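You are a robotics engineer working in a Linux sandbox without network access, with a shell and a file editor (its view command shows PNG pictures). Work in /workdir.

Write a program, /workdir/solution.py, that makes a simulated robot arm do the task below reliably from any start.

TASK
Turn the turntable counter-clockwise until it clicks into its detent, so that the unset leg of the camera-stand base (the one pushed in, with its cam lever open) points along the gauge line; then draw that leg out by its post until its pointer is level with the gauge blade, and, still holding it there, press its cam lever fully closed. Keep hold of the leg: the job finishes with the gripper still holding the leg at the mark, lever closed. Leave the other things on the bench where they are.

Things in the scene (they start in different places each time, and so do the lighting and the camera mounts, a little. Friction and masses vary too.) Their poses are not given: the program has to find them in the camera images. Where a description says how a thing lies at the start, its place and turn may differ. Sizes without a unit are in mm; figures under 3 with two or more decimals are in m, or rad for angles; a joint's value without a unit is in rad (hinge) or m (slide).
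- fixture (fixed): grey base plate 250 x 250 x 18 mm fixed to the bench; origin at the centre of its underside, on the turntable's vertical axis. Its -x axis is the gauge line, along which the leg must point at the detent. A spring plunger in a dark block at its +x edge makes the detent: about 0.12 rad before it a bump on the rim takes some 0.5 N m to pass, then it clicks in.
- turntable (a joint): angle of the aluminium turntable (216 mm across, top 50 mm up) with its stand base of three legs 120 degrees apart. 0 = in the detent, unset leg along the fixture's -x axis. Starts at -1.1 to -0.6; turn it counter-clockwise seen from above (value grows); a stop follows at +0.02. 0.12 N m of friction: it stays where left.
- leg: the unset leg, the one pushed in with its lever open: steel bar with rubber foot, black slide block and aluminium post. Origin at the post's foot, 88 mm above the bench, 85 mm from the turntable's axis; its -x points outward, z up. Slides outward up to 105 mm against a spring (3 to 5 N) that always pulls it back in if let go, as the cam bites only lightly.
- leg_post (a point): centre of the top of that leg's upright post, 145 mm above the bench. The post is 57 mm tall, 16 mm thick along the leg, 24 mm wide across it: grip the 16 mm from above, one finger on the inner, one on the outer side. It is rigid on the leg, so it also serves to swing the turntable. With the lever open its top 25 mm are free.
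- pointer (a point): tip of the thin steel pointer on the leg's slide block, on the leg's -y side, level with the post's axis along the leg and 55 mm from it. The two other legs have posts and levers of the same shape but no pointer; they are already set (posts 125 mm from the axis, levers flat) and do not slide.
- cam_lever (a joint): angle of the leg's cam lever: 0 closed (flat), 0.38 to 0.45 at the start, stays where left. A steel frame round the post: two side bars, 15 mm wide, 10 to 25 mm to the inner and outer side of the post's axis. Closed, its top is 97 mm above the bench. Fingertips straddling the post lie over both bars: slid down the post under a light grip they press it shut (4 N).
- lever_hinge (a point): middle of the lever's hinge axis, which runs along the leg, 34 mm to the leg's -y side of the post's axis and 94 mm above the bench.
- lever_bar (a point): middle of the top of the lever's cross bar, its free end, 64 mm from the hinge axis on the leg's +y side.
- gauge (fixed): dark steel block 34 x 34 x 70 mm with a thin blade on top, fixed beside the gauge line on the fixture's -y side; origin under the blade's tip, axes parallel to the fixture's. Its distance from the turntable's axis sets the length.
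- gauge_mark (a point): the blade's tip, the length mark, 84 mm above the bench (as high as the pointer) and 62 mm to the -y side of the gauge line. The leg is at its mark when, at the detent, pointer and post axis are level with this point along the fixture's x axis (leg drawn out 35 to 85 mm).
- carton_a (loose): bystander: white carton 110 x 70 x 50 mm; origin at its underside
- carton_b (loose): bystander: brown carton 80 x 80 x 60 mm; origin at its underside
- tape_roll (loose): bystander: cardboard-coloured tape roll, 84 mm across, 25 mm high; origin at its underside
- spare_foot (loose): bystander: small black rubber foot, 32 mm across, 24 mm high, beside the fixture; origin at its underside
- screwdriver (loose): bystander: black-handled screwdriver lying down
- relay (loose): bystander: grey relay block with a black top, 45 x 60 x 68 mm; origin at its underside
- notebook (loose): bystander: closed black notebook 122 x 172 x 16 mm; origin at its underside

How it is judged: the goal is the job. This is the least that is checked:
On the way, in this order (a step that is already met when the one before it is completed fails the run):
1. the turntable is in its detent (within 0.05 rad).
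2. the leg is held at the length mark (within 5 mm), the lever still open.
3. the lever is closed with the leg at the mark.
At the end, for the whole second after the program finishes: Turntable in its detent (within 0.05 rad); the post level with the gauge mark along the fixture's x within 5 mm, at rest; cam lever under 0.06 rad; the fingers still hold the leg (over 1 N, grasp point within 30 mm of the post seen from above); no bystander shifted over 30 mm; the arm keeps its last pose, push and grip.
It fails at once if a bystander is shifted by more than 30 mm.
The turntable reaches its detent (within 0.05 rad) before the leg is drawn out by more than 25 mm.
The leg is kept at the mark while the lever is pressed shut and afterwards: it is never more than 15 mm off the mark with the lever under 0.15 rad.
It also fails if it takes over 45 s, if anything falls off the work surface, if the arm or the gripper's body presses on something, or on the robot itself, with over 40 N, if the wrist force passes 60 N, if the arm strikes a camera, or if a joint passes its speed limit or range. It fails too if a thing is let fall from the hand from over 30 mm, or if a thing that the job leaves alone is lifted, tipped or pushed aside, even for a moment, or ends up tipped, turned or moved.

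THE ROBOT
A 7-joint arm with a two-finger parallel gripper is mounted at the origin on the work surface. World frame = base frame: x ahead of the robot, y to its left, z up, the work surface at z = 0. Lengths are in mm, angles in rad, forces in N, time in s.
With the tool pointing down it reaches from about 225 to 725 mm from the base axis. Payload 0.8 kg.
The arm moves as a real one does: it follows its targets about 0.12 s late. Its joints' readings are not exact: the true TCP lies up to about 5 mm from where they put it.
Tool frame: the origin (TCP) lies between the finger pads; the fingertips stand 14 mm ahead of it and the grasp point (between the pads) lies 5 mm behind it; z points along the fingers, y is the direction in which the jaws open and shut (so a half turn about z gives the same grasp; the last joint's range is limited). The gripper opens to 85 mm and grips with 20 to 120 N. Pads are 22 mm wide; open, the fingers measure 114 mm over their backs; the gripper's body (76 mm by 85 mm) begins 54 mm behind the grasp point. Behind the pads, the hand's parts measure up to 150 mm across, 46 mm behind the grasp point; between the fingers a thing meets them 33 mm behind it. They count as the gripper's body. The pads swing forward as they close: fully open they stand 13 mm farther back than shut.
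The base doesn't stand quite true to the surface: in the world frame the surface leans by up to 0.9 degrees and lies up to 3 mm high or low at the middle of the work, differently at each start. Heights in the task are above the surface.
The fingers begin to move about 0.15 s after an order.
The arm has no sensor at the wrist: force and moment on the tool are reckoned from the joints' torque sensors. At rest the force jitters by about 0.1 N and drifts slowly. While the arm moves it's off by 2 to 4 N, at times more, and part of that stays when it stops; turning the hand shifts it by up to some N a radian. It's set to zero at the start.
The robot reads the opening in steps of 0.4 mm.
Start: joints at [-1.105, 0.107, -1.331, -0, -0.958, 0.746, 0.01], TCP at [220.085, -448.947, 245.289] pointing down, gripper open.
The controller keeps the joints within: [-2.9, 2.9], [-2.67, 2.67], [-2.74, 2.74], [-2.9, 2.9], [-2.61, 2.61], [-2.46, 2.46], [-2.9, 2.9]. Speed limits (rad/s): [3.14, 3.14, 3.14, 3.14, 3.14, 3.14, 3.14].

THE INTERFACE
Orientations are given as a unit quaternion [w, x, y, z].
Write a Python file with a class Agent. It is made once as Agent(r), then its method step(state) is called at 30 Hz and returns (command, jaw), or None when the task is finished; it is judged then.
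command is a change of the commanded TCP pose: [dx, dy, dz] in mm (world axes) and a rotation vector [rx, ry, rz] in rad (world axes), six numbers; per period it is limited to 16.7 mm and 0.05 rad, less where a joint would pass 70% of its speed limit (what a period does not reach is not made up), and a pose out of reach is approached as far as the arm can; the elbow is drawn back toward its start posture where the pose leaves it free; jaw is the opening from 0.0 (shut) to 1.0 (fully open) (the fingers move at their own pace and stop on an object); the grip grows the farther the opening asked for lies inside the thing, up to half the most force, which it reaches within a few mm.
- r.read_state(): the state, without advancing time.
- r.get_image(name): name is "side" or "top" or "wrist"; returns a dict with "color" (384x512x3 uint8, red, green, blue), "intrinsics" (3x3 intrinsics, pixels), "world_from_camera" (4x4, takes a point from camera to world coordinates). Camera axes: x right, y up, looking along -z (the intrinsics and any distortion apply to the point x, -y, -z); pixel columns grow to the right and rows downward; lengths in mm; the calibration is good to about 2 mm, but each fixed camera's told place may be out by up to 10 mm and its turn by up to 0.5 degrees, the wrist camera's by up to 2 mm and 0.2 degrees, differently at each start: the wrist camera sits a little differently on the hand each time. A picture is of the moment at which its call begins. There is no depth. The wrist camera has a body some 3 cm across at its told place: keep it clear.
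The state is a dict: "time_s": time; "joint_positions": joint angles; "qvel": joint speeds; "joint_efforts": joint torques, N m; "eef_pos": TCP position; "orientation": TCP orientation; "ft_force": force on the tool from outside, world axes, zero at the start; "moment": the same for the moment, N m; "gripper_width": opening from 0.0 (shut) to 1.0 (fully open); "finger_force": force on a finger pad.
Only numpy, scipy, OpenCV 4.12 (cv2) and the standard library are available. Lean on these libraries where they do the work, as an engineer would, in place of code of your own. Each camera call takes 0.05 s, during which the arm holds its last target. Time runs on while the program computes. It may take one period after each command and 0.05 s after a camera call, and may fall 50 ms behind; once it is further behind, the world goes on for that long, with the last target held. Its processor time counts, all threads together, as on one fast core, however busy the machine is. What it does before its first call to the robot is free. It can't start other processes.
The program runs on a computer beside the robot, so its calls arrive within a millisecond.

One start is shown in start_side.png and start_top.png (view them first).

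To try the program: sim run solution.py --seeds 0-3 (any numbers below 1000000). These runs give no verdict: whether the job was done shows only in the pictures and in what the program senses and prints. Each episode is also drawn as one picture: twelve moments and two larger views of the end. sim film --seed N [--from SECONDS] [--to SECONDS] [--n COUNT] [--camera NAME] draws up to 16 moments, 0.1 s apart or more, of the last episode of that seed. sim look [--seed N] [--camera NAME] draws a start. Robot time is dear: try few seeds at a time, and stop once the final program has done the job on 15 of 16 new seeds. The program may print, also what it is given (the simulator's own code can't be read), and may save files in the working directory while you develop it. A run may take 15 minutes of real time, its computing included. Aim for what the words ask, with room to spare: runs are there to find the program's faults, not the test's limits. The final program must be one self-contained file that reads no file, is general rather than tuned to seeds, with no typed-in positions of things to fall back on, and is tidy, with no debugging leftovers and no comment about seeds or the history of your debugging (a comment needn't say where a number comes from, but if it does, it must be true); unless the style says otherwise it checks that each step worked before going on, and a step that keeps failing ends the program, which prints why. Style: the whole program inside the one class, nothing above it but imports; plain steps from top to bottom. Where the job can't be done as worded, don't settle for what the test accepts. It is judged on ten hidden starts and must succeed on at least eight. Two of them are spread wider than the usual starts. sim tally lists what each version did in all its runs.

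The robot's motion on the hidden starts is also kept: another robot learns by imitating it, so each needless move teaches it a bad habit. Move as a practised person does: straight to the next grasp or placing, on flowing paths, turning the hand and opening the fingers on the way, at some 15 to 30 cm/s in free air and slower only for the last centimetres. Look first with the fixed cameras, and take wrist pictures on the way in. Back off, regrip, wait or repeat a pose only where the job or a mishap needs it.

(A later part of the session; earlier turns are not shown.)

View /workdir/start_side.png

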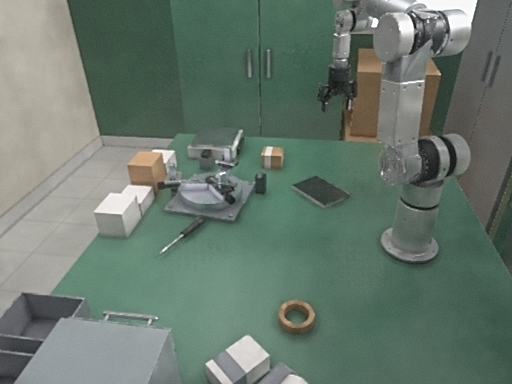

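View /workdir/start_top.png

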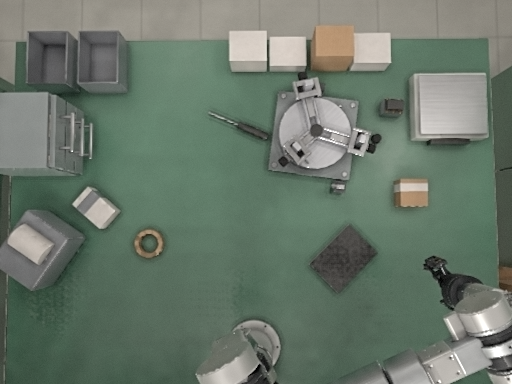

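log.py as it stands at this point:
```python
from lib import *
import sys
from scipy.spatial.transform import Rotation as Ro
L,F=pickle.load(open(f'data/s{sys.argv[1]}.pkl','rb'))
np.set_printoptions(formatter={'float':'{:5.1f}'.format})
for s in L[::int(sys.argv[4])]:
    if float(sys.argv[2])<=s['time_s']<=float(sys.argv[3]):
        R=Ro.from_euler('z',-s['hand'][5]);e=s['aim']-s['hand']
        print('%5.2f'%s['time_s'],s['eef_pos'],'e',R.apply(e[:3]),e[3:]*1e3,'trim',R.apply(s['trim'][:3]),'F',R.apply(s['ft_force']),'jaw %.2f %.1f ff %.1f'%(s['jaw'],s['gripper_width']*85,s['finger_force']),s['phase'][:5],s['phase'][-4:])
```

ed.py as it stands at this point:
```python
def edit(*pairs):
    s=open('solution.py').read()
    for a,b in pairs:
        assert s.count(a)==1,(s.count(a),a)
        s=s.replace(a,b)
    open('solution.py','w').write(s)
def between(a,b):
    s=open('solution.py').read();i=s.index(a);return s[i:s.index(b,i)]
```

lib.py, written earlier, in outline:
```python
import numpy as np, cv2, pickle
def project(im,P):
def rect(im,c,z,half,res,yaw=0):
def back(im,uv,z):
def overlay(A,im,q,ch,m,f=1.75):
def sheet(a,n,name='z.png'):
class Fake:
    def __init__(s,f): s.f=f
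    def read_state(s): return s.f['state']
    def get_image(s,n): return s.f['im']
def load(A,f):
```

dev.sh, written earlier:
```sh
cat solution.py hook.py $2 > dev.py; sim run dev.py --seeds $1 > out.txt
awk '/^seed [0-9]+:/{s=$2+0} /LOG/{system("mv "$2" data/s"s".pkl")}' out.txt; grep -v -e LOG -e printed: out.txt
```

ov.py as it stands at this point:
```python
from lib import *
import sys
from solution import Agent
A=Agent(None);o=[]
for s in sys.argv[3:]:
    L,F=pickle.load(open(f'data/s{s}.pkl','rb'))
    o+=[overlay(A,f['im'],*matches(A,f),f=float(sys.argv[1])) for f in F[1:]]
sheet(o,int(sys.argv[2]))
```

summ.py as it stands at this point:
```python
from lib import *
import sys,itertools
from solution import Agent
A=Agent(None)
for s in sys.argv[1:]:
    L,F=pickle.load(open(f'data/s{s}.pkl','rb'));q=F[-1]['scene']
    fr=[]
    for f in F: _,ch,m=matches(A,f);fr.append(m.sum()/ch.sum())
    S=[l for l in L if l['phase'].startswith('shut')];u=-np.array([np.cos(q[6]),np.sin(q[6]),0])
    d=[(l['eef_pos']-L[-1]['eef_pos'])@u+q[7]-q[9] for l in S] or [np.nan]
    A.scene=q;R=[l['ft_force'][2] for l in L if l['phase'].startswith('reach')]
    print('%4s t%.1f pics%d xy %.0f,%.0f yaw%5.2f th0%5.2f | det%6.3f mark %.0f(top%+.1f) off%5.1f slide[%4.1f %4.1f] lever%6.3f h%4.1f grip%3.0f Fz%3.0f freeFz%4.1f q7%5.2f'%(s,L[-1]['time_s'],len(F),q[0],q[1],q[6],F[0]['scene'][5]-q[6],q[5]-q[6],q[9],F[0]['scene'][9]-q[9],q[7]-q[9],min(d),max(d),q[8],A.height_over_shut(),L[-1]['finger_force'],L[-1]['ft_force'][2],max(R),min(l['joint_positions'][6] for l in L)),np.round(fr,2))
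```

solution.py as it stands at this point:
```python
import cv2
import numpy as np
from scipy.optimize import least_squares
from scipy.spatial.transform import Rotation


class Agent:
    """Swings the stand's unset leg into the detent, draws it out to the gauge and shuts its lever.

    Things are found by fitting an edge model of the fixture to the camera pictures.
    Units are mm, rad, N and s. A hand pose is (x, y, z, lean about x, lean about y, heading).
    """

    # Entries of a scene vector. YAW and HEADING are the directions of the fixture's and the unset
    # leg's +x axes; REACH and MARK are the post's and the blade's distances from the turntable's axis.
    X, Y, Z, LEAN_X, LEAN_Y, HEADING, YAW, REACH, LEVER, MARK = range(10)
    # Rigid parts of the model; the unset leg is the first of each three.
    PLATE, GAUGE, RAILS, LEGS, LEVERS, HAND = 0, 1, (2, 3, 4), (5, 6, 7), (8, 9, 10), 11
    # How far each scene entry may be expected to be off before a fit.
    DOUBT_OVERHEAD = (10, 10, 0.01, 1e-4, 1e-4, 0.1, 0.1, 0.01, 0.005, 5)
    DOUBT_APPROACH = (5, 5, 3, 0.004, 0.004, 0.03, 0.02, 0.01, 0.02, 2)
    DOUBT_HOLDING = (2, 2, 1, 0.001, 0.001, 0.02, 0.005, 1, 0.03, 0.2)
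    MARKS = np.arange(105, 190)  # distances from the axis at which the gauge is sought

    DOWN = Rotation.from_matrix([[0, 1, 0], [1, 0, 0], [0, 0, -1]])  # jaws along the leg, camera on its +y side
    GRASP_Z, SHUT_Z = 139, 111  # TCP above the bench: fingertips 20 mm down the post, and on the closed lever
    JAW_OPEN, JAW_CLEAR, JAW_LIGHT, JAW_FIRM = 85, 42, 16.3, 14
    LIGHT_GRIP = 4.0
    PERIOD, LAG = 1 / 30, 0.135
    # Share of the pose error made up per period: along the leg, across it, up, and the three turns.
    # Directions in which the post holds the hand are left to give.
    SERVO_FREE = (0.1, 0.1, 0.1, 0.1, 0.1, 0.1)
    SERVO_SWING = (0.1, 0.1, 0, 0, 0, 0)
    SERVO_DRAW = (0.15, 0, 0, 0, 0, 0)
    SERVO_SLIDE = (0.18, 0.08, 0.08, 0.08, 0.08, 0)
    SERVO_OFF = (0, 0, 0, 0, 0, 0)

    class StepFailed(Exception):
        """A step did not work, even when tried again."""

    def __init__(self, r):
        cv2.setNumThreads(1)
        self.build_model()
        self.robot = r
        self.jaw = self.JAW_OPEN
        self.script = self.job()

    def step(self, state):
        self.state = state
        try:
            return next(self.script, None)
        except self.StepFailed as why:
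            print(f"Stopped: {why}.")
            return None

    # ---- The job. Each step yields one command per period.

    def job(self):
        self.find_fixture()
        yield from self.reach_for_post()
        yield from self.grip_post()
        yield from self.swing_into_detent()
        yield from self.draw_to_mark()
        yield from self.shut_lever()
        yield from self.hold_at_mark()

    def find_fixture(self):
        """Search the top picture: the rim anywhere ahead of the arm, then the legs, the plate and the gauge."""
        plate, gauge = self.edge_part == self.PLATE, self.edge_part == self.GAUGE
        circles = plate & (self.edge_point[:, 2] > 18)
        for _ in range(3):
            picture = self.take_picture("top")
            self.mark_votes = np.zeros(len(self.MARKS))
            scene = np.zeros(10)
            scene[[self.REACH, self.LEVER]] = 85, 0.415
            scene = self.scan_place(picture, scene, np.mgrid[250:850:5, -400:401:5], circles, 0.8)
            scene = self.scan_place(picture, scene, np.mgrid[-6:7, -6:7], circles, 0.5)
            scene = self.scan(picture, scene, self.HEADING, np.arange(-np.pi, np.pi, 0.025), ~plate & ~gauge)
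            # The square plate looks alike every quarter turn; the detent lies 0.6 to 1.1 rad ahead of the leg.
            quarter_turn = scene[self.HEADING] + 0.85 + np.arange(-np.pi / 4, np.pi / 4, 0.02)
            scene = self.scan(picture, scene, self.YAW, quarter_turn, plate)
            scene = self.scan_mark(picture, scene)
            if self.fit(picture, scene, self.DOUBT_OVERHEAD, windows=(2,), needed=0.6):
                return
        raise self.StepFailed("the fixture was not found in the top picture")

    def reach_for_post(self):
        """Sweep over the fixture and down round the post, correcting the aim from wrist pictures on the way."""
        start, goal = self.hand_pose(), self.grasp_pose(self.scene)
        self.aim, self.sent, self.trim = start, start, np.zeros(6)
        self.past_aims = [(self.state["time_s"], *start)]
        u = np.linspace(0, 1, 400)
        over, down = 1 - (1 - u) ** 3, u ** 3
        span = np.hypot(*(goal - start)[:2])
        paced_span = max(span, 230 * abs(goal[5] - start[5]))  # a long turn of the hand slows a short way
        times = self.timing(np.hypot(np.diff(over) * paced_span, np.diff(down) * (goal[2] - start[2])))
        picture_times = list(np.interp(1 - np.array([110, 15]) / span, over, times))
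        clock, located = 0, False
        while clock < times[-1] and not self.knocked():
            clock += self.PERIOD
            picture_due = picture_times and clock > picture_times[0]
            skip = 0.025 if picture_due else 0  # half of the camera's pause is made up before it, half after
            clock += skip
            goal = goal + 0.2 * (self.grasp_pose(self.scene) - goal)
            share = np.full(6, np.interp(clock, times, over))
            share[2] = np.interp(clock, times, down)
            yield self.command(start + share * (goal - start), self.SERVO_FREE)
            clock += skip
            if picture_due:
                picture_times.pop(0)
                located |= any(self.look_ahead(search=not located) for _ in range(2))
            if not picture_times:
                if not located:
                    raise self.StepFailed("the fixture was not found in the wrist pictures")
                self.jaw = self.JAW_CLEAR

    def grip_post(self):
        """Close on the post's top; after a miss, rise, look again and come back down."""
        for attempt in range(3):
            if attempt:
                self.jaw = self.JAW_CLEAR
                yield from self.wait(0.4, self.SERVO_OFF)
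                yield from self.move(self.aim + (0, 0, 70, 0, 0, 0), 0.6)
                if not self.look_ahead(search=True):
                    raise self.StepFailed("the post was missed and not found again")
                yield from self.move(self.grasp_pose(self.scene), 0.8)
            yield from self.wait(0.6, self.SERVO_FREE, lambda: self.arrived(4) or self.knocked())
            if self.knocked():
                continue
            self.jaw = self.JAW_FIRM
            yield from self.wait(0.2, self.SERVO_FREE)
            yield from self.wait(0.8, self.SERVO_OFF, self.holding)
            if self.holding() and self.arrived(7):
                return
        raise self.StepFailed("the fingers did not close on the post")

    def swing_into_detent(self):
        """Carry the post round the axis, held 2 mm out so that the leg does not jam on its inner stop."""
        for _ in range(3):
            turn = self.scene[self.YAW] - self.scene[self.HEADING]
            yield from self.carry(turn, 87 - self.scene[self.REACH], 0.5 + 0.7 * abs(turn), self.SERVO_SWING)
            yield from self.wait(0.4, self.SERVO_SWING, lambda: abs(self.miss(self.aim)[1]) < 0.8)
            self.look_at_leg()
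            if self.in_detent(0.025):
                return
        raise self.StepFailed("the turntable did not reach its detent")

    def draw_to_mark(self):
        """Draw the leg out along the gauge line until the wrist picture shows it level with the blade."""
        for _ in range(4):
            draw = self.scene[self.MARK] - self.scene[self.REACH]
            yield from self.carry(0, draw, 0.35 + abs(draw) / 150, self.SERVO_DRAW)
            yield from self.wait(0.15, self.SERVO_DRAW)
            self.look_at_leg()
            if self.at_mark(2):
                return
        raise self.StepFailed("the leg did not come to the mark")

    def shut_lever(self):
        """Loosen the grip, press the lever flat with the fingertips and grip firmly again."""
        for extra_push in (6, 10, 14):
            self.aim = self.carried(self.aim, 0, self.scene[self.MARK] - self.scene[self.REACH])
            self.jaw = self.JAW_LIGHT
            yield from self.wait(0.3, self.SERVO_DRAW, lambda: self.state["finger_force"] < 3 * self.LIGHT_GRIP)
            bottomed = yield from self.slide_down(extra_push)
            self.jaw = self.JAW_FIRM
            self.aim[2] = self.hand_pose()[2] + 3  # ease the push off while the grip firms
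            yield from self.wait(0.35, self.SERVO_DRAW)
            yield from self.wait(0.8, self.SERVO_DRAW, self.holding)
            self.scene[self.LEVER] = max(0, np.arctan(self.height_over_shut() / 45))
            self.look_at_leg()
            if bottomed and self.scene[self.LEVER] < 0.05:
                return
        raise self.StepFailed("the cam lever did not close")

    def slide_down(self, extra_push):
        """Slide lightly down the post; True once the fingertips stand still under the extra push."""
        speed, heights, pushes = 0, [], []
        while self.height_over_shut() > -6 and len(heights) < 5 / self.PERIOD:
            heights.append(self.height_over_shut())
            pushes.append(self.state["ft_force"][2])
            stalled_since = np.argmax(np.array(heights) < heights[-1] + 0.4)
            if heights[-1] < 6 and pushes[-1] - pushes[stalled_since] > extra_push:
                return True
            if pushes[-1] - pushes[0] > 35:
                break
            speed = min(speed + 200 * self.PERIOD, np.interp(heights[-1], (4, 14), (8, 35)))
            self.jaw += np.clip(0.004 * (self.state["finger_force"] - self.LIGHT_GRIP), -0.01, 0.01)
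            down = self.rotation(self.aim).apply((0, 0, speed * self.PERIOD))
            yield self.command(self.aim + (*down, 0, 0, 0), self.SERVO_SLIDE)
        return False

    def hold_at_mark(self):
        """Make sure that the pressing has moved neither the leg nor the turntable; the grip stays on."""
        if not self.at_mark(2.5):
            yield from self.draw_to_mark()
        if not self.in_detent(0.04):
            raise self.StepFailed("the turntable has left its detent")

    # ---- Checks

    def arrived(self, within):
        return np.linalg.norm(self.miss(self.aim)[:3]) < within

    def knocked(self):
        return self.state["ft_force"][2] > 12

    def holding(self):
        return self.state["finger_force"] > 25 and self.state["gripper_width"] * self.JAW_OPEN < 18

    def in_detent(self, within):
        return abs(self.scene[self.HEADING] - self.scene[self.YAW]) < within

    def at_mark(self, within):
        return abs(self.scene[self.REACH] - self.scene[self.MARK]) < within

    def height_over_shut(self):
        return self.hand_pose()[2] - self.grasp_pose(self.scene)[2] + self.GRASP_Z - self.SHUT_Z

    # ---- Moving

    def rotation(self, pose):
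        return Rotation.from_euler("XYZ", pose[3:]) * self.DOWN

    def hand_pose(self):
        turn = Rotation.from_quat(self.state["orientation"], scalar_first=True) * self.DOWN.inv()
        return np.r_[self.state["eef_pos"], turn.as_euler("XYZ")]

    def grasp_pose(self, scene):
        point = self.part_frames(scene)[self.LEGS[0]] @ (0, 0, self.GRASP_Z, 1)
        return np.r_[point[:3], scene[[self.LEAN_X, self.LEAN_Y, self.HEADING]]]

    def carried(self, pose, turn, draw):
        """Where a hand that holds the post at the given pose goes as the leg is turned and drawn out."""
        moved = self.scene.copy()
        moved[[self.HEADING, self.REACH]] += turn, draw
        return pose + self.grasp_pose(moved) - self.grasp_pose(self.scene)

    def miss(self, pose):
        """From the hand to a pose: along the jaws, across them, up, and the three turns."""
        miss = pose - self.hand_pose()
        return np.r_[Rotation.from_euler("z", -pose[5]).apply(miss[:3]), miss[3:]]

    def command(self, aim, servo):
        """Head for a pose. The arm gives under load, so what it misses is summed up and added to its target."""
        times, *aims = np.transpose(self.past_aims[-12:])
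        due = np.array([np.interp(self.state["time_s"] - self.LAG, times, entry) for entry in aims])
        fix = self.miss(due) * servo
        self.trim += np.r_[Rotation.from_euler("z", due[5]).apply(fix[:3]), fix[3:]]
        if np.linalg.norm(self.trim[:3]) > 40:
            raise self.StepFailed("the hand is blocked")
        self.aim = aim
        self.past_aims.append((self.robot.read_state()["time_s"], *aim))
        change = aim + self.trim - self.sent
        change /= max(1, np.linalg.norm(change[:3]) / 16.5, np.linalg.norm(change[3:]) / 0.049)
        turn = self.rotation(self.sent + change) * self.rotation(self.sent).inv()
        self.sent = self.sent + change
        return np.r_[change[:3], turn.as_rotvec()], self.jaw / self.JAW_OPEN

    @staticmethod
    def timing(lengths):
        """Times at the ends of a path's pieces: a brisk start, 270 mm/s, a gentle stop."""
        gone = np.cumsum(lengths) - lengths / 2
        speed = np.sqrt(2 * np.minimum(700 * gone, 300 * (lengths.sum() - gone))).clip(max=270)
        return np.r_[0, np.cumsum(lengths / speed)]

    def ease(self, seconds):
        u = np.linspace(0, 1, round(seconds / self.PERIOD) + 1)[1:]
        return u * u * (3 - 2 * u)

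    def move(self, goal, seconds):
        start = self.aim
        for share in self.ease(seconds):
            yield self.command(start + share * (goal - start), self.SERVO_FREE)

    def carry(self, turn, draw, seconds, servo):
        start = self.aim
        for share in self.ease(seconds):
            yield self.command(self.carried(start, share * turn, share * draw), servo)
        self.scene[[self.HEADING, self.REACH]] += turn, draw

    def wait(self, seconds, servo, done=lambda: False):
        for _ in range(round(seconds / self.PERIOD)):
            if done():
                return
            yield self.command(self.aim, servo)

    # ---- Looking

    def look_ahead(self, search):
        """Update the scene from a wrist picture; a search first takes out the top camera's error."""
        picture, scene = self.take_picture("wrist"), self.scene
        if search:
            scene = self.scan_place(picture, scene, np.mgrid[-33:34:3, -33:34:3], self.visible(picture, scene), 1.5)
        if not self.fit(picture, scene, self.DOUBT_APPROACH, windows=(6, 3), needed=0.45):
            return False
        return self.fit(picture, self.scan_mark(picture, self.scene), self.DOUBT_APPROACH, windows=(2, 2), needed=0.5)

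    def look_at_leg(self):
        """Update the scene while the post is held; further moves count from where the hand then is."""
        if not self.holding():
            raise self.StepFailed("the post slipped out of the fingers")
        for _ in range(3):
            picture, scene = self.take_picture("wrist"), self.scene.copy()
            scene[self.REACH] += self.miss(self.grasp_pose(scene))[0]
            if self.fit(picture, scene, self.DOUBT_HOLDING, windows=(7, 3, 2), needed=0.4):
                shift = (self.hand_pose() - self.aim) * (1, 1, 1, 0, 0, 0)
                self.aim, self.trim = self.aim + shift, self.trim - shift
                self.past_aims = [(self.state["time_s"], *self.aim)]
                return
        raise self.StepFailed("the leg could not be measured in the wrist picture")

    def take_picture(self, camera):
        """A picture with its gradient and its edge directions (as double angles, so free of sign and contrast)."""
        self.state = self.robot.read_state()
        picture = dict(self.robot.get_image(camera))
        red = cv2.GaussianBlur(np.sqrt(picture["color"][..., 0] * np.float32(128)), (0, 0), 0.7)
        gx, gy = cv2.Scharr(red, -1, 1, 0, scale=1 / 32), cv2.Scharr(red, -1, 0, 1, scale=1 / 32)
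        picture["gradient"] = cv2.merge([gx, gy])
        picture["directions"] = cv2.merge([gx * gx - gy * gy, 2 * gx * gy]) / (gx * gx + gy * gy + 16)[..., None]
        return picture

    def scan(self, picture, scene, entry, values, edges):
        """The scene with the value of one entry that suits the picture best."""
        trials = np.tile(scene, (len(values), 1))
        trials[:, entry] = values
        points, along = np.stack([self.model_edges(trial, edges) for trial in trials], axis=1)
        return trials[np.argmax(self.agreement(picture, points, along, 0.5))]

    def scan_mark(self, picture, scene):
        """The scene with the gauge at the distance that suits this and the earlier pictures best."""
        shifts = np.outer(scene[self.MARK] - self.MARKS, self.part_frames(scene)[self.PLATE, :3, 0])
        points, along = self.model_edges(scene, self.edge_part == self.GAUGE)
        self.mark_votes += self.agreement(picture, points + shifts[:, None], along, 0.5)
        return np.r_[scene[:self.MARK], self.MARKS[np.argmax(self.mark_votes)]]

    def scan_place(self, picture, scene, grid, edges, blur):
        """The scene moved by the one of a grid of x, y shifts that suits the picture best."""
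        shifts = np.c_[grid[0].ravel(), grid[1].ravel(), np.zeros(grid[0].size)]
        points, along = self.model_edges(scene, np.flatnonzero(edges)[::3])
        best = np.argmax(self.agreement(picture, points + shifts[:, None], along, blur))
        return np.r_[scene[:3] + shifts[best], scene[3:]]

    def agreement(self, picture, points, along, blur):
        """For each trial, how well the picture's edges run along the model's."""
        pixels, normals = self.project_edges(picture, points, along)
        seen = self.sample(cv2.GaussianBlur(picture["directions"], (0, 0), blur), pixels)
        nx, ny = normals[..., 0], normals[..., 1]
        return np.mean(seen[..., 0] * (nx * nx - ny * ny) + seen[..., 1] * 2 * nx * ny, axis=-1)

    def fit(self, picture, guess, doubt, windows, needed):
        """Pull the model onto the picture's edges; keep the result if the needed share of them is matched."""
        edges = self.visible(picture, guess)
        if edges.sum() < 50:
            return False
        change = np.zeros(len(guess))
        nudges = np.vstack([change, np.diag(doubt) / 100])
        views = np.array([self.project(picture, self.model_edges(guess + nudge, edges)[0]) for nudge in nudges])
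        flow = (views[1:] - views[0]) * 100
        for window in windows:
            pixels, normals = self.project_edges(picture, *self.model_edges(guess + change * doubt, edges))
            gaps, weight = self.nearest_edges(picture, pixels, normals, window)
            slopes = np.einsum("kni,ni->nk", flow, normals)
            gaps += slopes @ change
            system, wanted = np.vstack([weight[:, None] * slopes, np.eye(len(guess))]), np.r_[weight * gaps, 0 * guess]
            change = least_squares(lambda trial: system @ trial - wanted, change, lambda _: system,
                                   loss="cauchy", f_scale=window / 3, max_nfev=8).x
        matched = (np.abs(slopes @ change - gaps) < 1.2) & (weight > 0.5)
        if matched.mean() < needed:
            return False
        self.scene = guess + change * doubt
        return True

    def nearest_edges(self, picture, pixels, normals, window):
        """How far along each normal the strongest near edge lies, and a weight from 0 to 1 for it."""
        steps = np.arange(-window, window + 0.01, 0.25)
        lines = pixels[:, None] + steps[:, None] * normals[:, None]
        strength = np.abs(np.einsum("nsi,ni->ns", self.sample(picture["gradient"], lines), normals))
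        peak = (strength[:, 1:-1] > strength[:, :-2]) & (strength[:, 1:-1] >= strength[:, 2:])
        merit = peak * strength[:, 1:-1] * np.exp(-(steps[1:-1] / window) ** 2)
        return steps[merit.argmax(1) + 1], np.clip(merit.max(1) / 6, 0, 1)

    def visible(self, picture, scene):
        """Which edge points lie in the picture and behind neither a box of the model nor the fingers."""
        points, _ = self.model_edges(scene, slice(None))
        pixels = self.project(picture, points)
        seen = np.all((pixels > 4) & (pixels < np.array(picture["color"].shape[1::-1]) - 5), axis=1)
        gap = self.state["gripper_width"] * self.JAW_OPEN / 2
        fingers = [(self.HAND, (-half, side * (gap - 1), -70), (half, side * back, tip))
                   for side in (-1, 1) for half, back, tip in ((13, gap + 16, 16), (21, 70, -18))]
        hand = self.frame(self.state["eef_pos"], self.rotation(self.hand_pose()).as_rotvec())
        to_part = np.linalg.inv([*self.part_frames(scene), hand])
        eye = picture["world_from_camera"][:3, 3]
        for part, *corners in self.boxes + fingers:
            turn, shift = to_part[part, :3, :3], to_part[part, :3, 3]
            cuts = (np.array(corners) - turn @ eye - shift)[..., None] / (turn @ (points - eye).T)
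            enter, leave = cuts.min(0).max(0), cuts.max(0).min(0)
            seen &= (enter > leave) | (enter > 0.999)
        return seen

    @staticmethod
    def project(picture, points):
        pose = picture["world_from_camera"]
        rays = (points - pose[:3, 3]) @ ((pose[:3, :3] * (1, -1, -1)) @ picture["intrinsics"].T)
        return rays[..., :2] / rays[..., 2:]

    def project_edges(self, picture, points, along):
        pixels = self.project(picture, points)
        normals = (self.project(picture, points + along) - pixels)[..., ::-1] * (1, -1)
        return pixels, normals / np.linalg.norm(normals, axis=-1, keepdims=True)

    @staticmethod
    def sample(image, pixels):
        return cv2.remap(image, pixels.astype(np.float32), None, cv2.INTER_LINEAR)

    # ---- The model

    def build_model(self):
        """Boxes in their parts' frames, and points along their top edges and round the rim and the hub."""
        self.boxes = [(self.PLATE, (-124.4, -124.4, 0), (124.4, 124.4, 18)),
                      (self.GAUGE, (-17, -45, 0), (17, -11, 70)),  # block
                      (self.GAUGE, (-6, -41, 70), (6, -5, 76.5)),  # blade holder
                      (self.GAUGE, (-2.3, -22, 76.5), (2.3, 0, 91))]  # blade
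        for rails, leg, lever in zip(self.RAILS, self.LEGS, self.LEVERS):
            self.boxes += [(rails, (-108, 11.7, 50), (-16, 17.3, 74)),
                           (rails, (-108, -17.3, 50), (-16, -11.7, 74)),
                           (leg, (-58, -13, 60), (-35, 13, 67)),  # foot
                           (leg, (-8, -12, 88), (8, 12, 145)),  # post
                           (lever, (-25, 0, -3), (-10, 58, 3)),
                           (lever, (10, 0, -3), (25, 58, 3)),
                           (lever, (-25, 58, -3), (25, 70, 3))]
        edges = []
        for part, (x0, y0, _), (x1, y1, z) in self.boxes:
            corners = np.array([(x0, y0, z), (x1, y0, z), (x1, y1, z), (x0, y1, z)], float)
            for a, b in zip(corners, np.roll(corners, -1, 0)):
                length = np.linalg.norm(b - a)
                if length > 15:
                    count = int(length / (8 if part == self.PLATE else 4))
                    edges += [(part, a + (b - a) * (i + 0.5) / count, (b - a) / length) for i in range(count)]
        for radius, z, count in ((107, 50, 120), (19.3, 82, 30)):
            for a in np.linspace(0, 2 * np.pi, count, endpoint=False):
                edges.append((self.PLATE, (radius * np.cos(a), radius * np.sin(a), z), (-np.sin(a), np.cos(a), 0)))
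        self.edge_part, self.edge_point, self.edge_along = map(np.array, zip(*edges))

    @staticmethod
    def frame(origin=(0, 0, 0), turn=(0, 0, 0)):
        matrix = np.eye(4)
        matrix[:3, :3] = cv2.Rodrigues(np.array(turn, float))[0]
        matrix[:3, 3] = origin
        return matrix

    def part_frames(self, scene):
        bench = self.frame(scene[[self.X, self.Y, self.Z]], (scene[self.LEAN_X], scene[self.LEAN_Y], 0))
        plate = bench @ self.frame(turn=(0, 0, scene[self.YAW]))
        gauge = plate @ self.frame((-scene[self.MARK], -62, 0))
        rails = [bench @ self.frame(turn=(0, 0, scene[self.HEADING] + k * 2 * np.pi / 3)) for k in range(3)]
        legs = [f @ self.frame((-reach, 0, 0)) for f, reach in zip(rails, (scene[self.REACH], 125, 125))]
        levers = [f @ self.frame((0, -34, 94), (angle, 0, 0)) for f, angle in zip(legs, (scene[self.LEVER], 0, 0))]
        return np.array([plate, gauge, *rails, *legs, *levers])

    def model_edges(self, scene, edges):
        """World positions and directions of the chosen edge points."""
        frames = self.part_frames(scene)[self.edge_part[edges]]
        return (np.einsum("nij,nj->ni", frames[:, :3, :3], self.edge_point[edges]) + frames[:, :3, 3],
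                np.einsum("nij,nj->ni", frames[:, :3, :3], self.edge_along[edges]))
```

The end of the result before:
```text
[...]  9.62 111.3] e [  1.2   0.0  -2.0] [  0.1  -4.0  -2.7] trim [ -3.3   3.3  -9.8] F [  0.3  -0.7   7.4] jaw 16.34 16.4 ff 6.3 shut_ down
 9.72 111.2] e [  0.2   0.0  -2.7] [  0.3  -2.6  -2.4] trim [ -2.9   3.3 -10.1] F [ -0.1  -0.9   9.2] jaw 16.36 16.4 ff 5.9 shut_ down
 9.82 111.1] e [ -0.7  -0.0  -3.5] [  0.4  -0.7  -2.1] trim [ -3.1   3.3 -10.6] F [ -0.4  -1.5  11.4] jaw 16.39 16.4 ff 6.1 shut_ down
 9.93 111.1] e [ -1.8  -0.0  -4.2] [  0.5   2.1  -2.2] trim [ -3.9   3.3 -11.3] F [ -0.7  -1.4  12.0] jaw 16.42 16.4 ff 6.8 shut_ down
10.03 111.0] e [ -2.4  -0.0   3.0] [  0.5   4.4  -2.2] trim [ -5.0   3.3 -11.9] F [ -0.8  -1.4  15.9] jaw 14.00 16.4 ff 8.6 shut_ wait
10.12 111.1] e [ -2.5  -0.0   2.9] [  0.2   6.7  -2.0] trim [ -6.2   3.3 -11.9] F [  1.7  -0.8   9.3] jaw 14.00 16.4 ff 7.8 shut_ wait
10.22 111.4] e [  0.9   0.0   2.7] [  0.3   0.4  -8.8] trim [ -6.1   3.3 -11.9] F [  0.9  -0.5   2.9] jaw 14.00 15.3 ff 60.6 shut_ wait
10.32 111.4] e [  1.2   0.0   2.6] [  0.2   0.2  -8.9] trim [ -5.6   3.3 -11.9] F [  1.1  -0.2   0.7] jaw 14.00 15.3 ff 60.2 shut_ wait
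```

```bash
cd /workdir; cp solution.py keep.py; for j in 16.6 17.0; do sed -e "s/85, 42, 16.3, 14/85, 42, $j, 14/" -e '/self.jaw += np.clip/d' keep.py > solution.py; bash dev.sh 8 | grep peaks; python3 summ.py 8;  python3 log.py 8 6.3 20 3 | cut -c1-6,20-; done; cp keep.py solution.py
```

```text
  peaks (forces smoothed over 0.04 s; joint_speed as a share of its limit): {'wrist_N': 14.43, 'joint_speed': 0.46}
   8 t8.2 pics8 xy 584,100 yaw 0.25 th0-1.07 | det 0.003 mark 127(top-0.5) off  0.2 slide[-1.7  0.4] lever-0.001 h-1.3 grip 60 Fz  7 freeFz 1.7 q7-1.67 [0.86 0.64 0.66 0.77 0.78 0.7  0.65 0.69]
 6.32 135.5] e [ -0.4   0.0   0.0] [ -9.5  -6.3  -7.7] trim [ -3.3   3.4  -6.3] F [ 11.7   7.2  -3.7] jaw 16.60 14.9 ff 47.0 shut_ wait
 6.42 135.5] e [  0.7   0.9  -1.3] [ -8.1  -7.9  -1.5] trim [ -3.1   3.5  -6.3] F [ 11.6   5.4  -2.7] jaw 16.60 16.4 ff 2.2 shut_ down
 6.52 135.4] e [  0.7   1.0  -4.4] [ -7.2  -7.3  -0.6] trim [ -2.7   3.7  -6.3] F [ 11.6   6.8   0.8] jaw 16.60 16.8 ff 2.1 shut_ down
 6.62 134.7] e [  0.7   1.5  -7.2] [ -4.3  -5.0   0.2] trim [ -2.3   4.0  -6.8] F [ 10.4   6.5   3.6] jaw 16.60 16.8 ff 1.7 shut_ down
 6.72 130.8] e [  0.6   2.8  -6.8] [  0.1  -3.4   1.3] trim [ -1.9   4.6  -7.3] F [ 10.0   4.5   4.3] jaw 16.60 16.8 ff 1.6 shut_ down
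 6.82 125.8] e [  0.7   2.6  -5.3] [  1.5  -4.0   1.8] trim [ -1.5   5.2  -7.6] F [ 10.0   3.5   7.2] jaw 16.60 16.8 ff 3.3 shut_ down
 6.92 122.8] e [ -0.7   1.3  -5.9] [  0.2  -1.1   1.1] trim [ -1.5   5.7  -7.8] F [ 10.2   4.8   8.5] jaw 16.60 16.8 ff 3.5 shut_ down
 7.02 119.1] e [ -1.0   0.4  -5.0] [ -0.4   0.0   0.6] trim [ -2.1   5.8  -8.1] F [ 10.5   6.0   8.0] jaw 16.60 16.8 ff 3.4 shut_ down
 7.12 115.7] e [ -1.0  -0.1  -3.5] [ -0.9   0.9   0.2] trim [ -2.6   5.8  -8.2] F [ 10.9   6.9   8.2] jaw 16.60 16.8 ff 3.5 shut_ down
 7.22 113.5] e [ -1.0  -0.3  -2.5] [ -1.2   2.2  -0.0] trim [ -3.1   5.8  -8.4] F [ 11.1   6.8   8.6] jaw 16.60 16.8 ff 3.7 shut_ down
 7.32 112.0] e [ -0.9  -0.4  -1.9] [ -1.4   3.1  -0.1] trim [ -3.6   5.7  -8.6] F [ 11.4   6.9   8.5] jaw 16.60 16.8 ff 3.9 shut_ down
 7.42 110.9] e [ -0.5  -0.5  -1.6] [ -1.4   2.6   0.0] trim [ -4.0   5.6  -8.7] F [ 11.3   6.7   8.5] jaw 16.60 16.8 ff 3.7 shut_ down
 7.52 109.7] e [  0.1  -0.5  -1.2] [ -1.3   1.5   0.1] trim [ -4.1   5.5  -8.8] F [ 11.4   6.9   8.0] jaw 16.60 16.8 ff 3.5 shut_ down
 7.62 108.6] e [  0.4  -0.6  -0.8] [ -1.2   0.3   0.0] trim [ -3.9   5.3  -8.8] F [ 11.4   7.1   7.8] jaw 16.60 16.8 ff 3.2 shut_ down
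 7.72 108.0] e [  0.5  -0.6  -1.0] [ -1.1  -0.4   0.1] trim [ -3.6   5.2  -8.7] F [ 10.9   7.6   9.5] jaw 16.60 16.8 ff 4.4 shut_ down
 7.82 107.9] e [  0.4  -0.6  -1.8] [ -1.1  -0.8   0.1] trim [ -3.4   5.0  -8.8] F [ 10.1   7.6  12.1] jaw 16.60 16.8 ff 5.5 shut_ down
 7.92 107.9] e [ -0.5  -0.7   3.0] [ -1.4   0.9   0.1] trim [ -3.4   4.9  -9.0] F [  9.9   7.8  14.1] jaw 14.00 16.8 ff 6.7 shut_ wait
 8.02 107.9] e [ -0.9  -0.7   3.0] [ -1.6   1.9  -0.1] trim [ -3.8   4.9  -9.0] F [ 10.7   7.8  11.7] jaw 14.00 16.8 ff 6.8 shut_ wait
 8.12 108.1] e [  0.2  -0.6   2.8] [ -0.8  -0.4  -7.3] trim [ -3.9   4.9  -9.0] F [ 10.5   6.8  10.6] jaw 14.00 15.3 ff 60.4 shut_ wait
 8.22 108.1] e [  0.4  -0.6   2.8] [ -0.8  -0.6  -7.3] trim [ -3.8   4.9  -9.0] F [ 11.2   6.8   7.1] jaw 14.00 15.3 ff 60.0 shut_ wait
  peaks (forces smoothed over 0.04 s; joint_speed as a share of its limit): {'wrist_N': 14.31, 'joint_speed': 0.46}
   8 t8.2 pics8 xy 584,99 yaw 0.25 th0-1.07 | det 0.002 mark 127(top-0.5) off  0.0 slide[-1.8  0.3] lever-0.005 h-1.5 grip 60 Fz  7 freeFz 1.7 q7-1.67 [0.86 0.64 0.66 0.77 0.78 0.7  0.65 0.7 ]
 6.32 135.5] e [ -0.4   0.0   0.0] [ -9.5  -6.3  -7.7] trim [ -3.3   3.4  -6.3] F [ 11.7   7.2  -3.7] jaw 17.00 14.9 ff 47.0 shut_ wait
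 6.42 135.5] e [  0.7   0.9  -1.3] [ -8.1  -7.9  -1.5] trim [ -3.1   3.5  -6.3] F [ 11.7   5.4  -2.7] jaw 17.00 17.2 ff 2.3 shut_ down
 6.52 135.4] e [  0.8   1.0  -4.4] [ -7.2  -7.5  -0.6] trim [ -2.6   3.7  -6.3] F [ 11.6   6.9   0.8] jaw 17.00 17.2 ff 2.1 shut_ down
 6.62 134.7] e [  0.7   1.4  -7.2] [ -4.5  -5.3   0.3] trim [ -2.2   4.0  -6.8] F [ 10.3   6.4   3.5] jaw 17.00 17.2 ff 1.6 shut_ down
 6.72 130.9] e [  0.5   2.8  -6.9] [ -0.1  -3.0   1.3] trim [ -1.9   4.6  -7.4] F [  9.9   4.6   4.3] jaw 17.00 17.2 ff 1.6 shut_ down
 6.82 125.9] e [  0.4   2.7  -5.5] [  1.4  -3.2   1.6] trim [ -1.6   5.2  -7.7] F [  9.9   3.4   7.2] jaw 17.00 17.2 ff 3.3 shut_ down
 6.92 122.9] e [ -0.6   1.3  -5.9] [  0.2  -1.0   1.2] trim [ -1.7   5.6  -7.9] F [ 10.2   4.8   8.6] jaw 17.00 17.2 ff 3.5 shut_ down
 7.02 119.1] e [ -1.0   0.4  -5.0] [ -0.5   0.1   0.7] trim [ -2.2   5.8  -8.1] F [ 10.5   6.0   8.0] jaw 17.00 17.2 ff 3.4 shut_ down
 7.12 115.7] e [ -0.9  -0.1  -3.5] [ -0.9   0.9   0.2] trim [ -2.7   5.8  -8.3] F [ 10.9   6.9   8.2] jaw 17.00 17.2 ff 3.5 shut_ down
 7.22 113.4] e [ -0.9  -0.4  -2.4] [ -1.2   2.1   0.0] trim [ -3.2   5.7  -8.5] F [ 11.1   6.8   8.5] jaw 17.00 17.2 ff 3.7 shut_ down
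 7.32 112.0] e [ -0.9  -0.4  -1.8] [ -1.4   3.0  -0.0] trim [ -3.7   5.6  -8.6] F [ 11.4   6.9   8.5] jaw 17.00 17.2 ff 3.8 shut_ down
 7.42 110.9] e [ -0.5  -0.5  -1.6] [ -1.4   2.7   0.0] trim [ -4.0   5.5  -8.8] F [ 11.3   6.7   8.5] jaw 17.00 17.2 ff 3.7 shut_ down
 7.52 109.8] e [  0.0  -0.6  -1.2] [ -1.3   1.6   0.1] trim [ -4.1   5.4  -8.8] F [ 11.4   6.9   8.0] jaw 17.00 17.2 ff 3.5 shut_ down
 7.62 108.6] e [  0.4  -0.6  -0.9] [ -1.2   0.4   0.1] trim [ -4.0   5.2  -8.8] F [ 11.4   7.1   7.8] jaw 17.00 17.2 ff 3.2 shut_ down
 7.72 108.0] e [  0.4  -0.7  -1.0] [ -1.2  -0.4   0.1] trim [ -3.7   5.1  -8.8] F [ 10.9   7.6   8.6] jaw 17.00 17.2 ff 4.1 shut_ down
 7.82 107.9] e [  0.4  -0.7  -1.7] [ -1.1  -0.8   0.2] trim [ -3.5   4.9  -8.9] F [ 10.0   7.7  11.9] jaw 17.00 17.2 ff 5.4 shut_ down
 7.92 107.9] e [ -0.4  -0.7   3.0] [ -1.5   0.8   0.1] trim [ -3.5   4.8  -9.0] F [  9.9   7.8  13.9] jaw 14.00 17.2 ff 6.6 shut_ wait
 8.02 107.9] e [ -0.8  -0.7   3.0] [ -1.7   1.8  -0.0] trim [ -3.9   4.8  -9.0] F [ 10.7   7.8  11.7] jaw 14.00 17.2 ff 6.7 shut_ wait
 8.12 108.1] e [  0.2  -0.6   2.8] [ -0.8  -0.5  -8.0] trim [ -4.0   4.8  -9.0] F [ 10.4   6.9  10.4] jaw 14.00 15.3 ff 60.2 shut_ wait
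 8.22 108.1] e [  0.4  -0.6   2.8] [ -0.8  -0.7  -8.0] trim [ -3.8   4.8  -9.0] F [ 11.1   6.8   7.0] jaw 14.00 15.3 ff 59.8 shut_ wait
```

```bash
cd /workdir; cat > e3.py <<'E'
from ed import *
edit((between('    def shut_lever','    def hold_at_mark'),'''    def shut_lever(self):
        """Loosen the grip, press the lever flat with the fingertips and grip firmly again.

        The leg's spring keeps the post against the inner pad; pinched any harder, the post jams the slide.
        """
        for attempt in range(3):
            self.aim = self.carried(self.aim, 0, self.scene[self.MARK] - self.scene[self.REACH])
            self.jaw = self.JAW_LIGHT + 0.5 * attempt
            bottomed = yield from self.slide_down(extra_push=6 + 3 * attempt)
            self.jaw = self.JAW_FIRM
            self.aim[2] = self.hand_pose()[2] + 2  # ease the push off while the grip firms
            yield from self.wait(0.35, self.SERVO_DRAW)
            yield from self.wait(0.8, self.SERVO_DRAW, self.holding)
            self.scene[self.LEVER] = max(0, np.arctan(self.height_over_shut() / 45))
            self.look_at_leg()
            if bottomed and self.scene[self.LEVER] < 0.1:  # the hard stop is the fine check, the picture the coarse one
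                return
        raise self.StepFailed("the cam lever did not close")

    def slide_down(self, extra_push):
        """Slide down the post; True once the fingertips stand still under the extra push, at the shut height."""
        speed, heights, pushes = 0, [], []
        while self.height_over_shut() > -6 and len(heights) < 5 / self.PERIOD:
            heights.append(self.height_over_shut())
            pushes.append(self.state["ft_force"][2])
            stalled_since = np.argmax(np.array(heights) < heights[-1] + 0.4)
            if heights[-1] < 5 and pushes[-1] - pushes[stalled_since] > extra_push:
                return True
            if pushes[-1] > 28:
                break
            speed = min(speed + 120 * self.PERIOD, np.interp(heights[-1], (4, 12), (8, 28)))
            down = self.rotation(self.aim).apply((0, 0, speed * self.PERIOD))
            yield self.command(self.aim + (*down, 0, 0, 0), self.SERVO_SLIDE)
        return False

'''),
('16.3, 14\n    LIGHT_GRIP = 4.0\n','16.7, 14\n'),
('1 / 30, 0.135','1 / 30, 0.135  # control period, and how late the arm follows its target'),
(between('            system, wanted','        matched ='),'''            change = self.robust_solve(weight[:, None] * slopes, weight * gaps, change, window / 4)
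'''),
('''    def nearest_edges''','''    @staticmethod
    def robust_solve(slopes, gaps, start, scale):
        """The small change that best closes the gaps, discounting those far beyond the scale."""
        def residuals(change):
            return np.r_[scale * np.arcsinh((slopes @ change - gaps) / scale), change]

        return least_squares(residuals, start, max_nfev=8).x

    def nearest_edges'''),
('(2, 2, 1, 0.001, 0.001, 0.02, 0.005, 1, 0.03, 0.2)','(1, 1, 0.3, 0.001, 0.001, 0.02, 0.001, 1, 0.03, 0.2)'),
)
E
python3 e3.py; cat > replay.py <<'E'
from lib import *
import sys,time
from solution import Agent
A=Agent(None)
for s in sys.argv[1:]:
    L,F=pickle.load(open(f'data/s{s}.pkl','rb'));F=list({f['state']['time_s']:f for f in F}.values());out='%3s '%s
    for i,f in enumerate(F):
        A.robot=Fake(f);A.state=f['state'];t=time.process_time()
        if i==0: A.find_fixture()
        elif i<3: assert A.look_ahead(i==1);out+='m%.1f z%4.1f (%.0fms) '%(A.scene[9],A.scene[2],1e3*(time.process_time()-t))
        else:
            A.aim=A.trim=np.zeros(6);A.scene[[5,7,8]]=f['guess'][[5,7,8]];A.look_at_leg();q=A.scene
            out+='| det%6.3f m%.1f off%5.1f lev%5.2f h%4.1f '%(q[5]-q[6],q[9],q[7]-q[9],q[8],A.height_over_shut()) if i>3 else '| det%6.3f '%(q[5]-q[6])
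    print(out)
E
python3 replay.py {0..10}
```

```text
  0 m128.5 z-0.1 (45ms) m128.4 z-0.1 (32ms) | det 0.006 | det 0.018 m128.5 off  0.2 lev 0.42 h28.0 | det 0.009 m128.5 off -0.7 lev 0.03 h-0.5 
  1 m154.2 z-5.8 (36ms) m153.3 z-5.4 (31ms) | det-0.009 | det-0.002 m153.4 off  0.4 lev 0.37 h27.8 | det 0.016 m153.4 off -0.2 lev-0.00 h-0.2 
  2 m139.1 z-3.7 (43ms) m139.4 z-3.4 (30ms) | det 0.001 | det 0.011 m139.5 off  0.3 lev 0.40 h28.1 | det 0.013 m139.5 off -0.8 lev-0.00 h 0.5 
  3 m164.4 z-3.8 (41ms) m164.5 z-3.6 (30ms) | det 0.001 | det 0.014 m164.7 off -0.2 lev 0.38 h27.6 | det 0.016 m164.7 off  0.5 lev 0.00 h-0.4 
  4 m138.8 z-4.0 (39ms) m138.8 z-4.3 (29ms) | det 0.007 | det 0.019 m139.0 off -0.1 lev 0.42 h28.4 | det 0.017 m139.0 off  0.1 lev 0.01 h 1.7 
  5 m166.4 z-5.9 (43ms) m166.6 z-5.9 (32ms) | det 0.016 | det 0.021 m166.7 off  0.1 lev 0.43 h28.2 | det 0.012 m166.7 off  0.8 lev 0.01 h 1.7 
  6 m119.9 z-1.0 (39ms) m119.4 z-0.2 (30ms) | det 0.013 | det 0.014 m119.5 off  0.2 lev 0.38 h27.8 | det 0.008 m119.5 off  1.5 lev 0.04 h-1.7 | det 0.007 m119.6 off  1.8 lev 0.01 h-1.7 | det 0.004 m119.6 off  2.4 lev-0.03 h-1.8 
  7 m154.0 z 0.1 (45ms) m154.0 z 0.5 (32ms) | det 0.001 | det 0.015 m154.4 off  0.7 lev 0.40 h27.5 | det 0.018 m154.4 off  1.1 lev 0.01 h 0.0 
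  8 m126.0 z-4.5 (39ms) m125.3 z-4.4 (29ms) | det 0.002 | det 0.011 m125.5 off -0.3 lev 0.39 h26.9 | det 0.011 m125.5 off  1.1 lev 0.00 h-0.5 
  9 m133.4 z-5.0 (38ms) m133.2 z-5.1 (30ms) | det 0.015 | det 0.019 m133.5 off  0.2 lev 0.39 h28.2 | det 0.010 m133.6 off  1.5 lev-0.00 h 0.2 
 10 m143.6 z-5.1 (39ms) m143.3 z-5.7 (33ms) | det-0.008 | det 0.010 m143.5 off -0.0 lev 0.42 h28.3 | det 0.013 m143.5 off  0.6 lev 0.03 h 1.6
```

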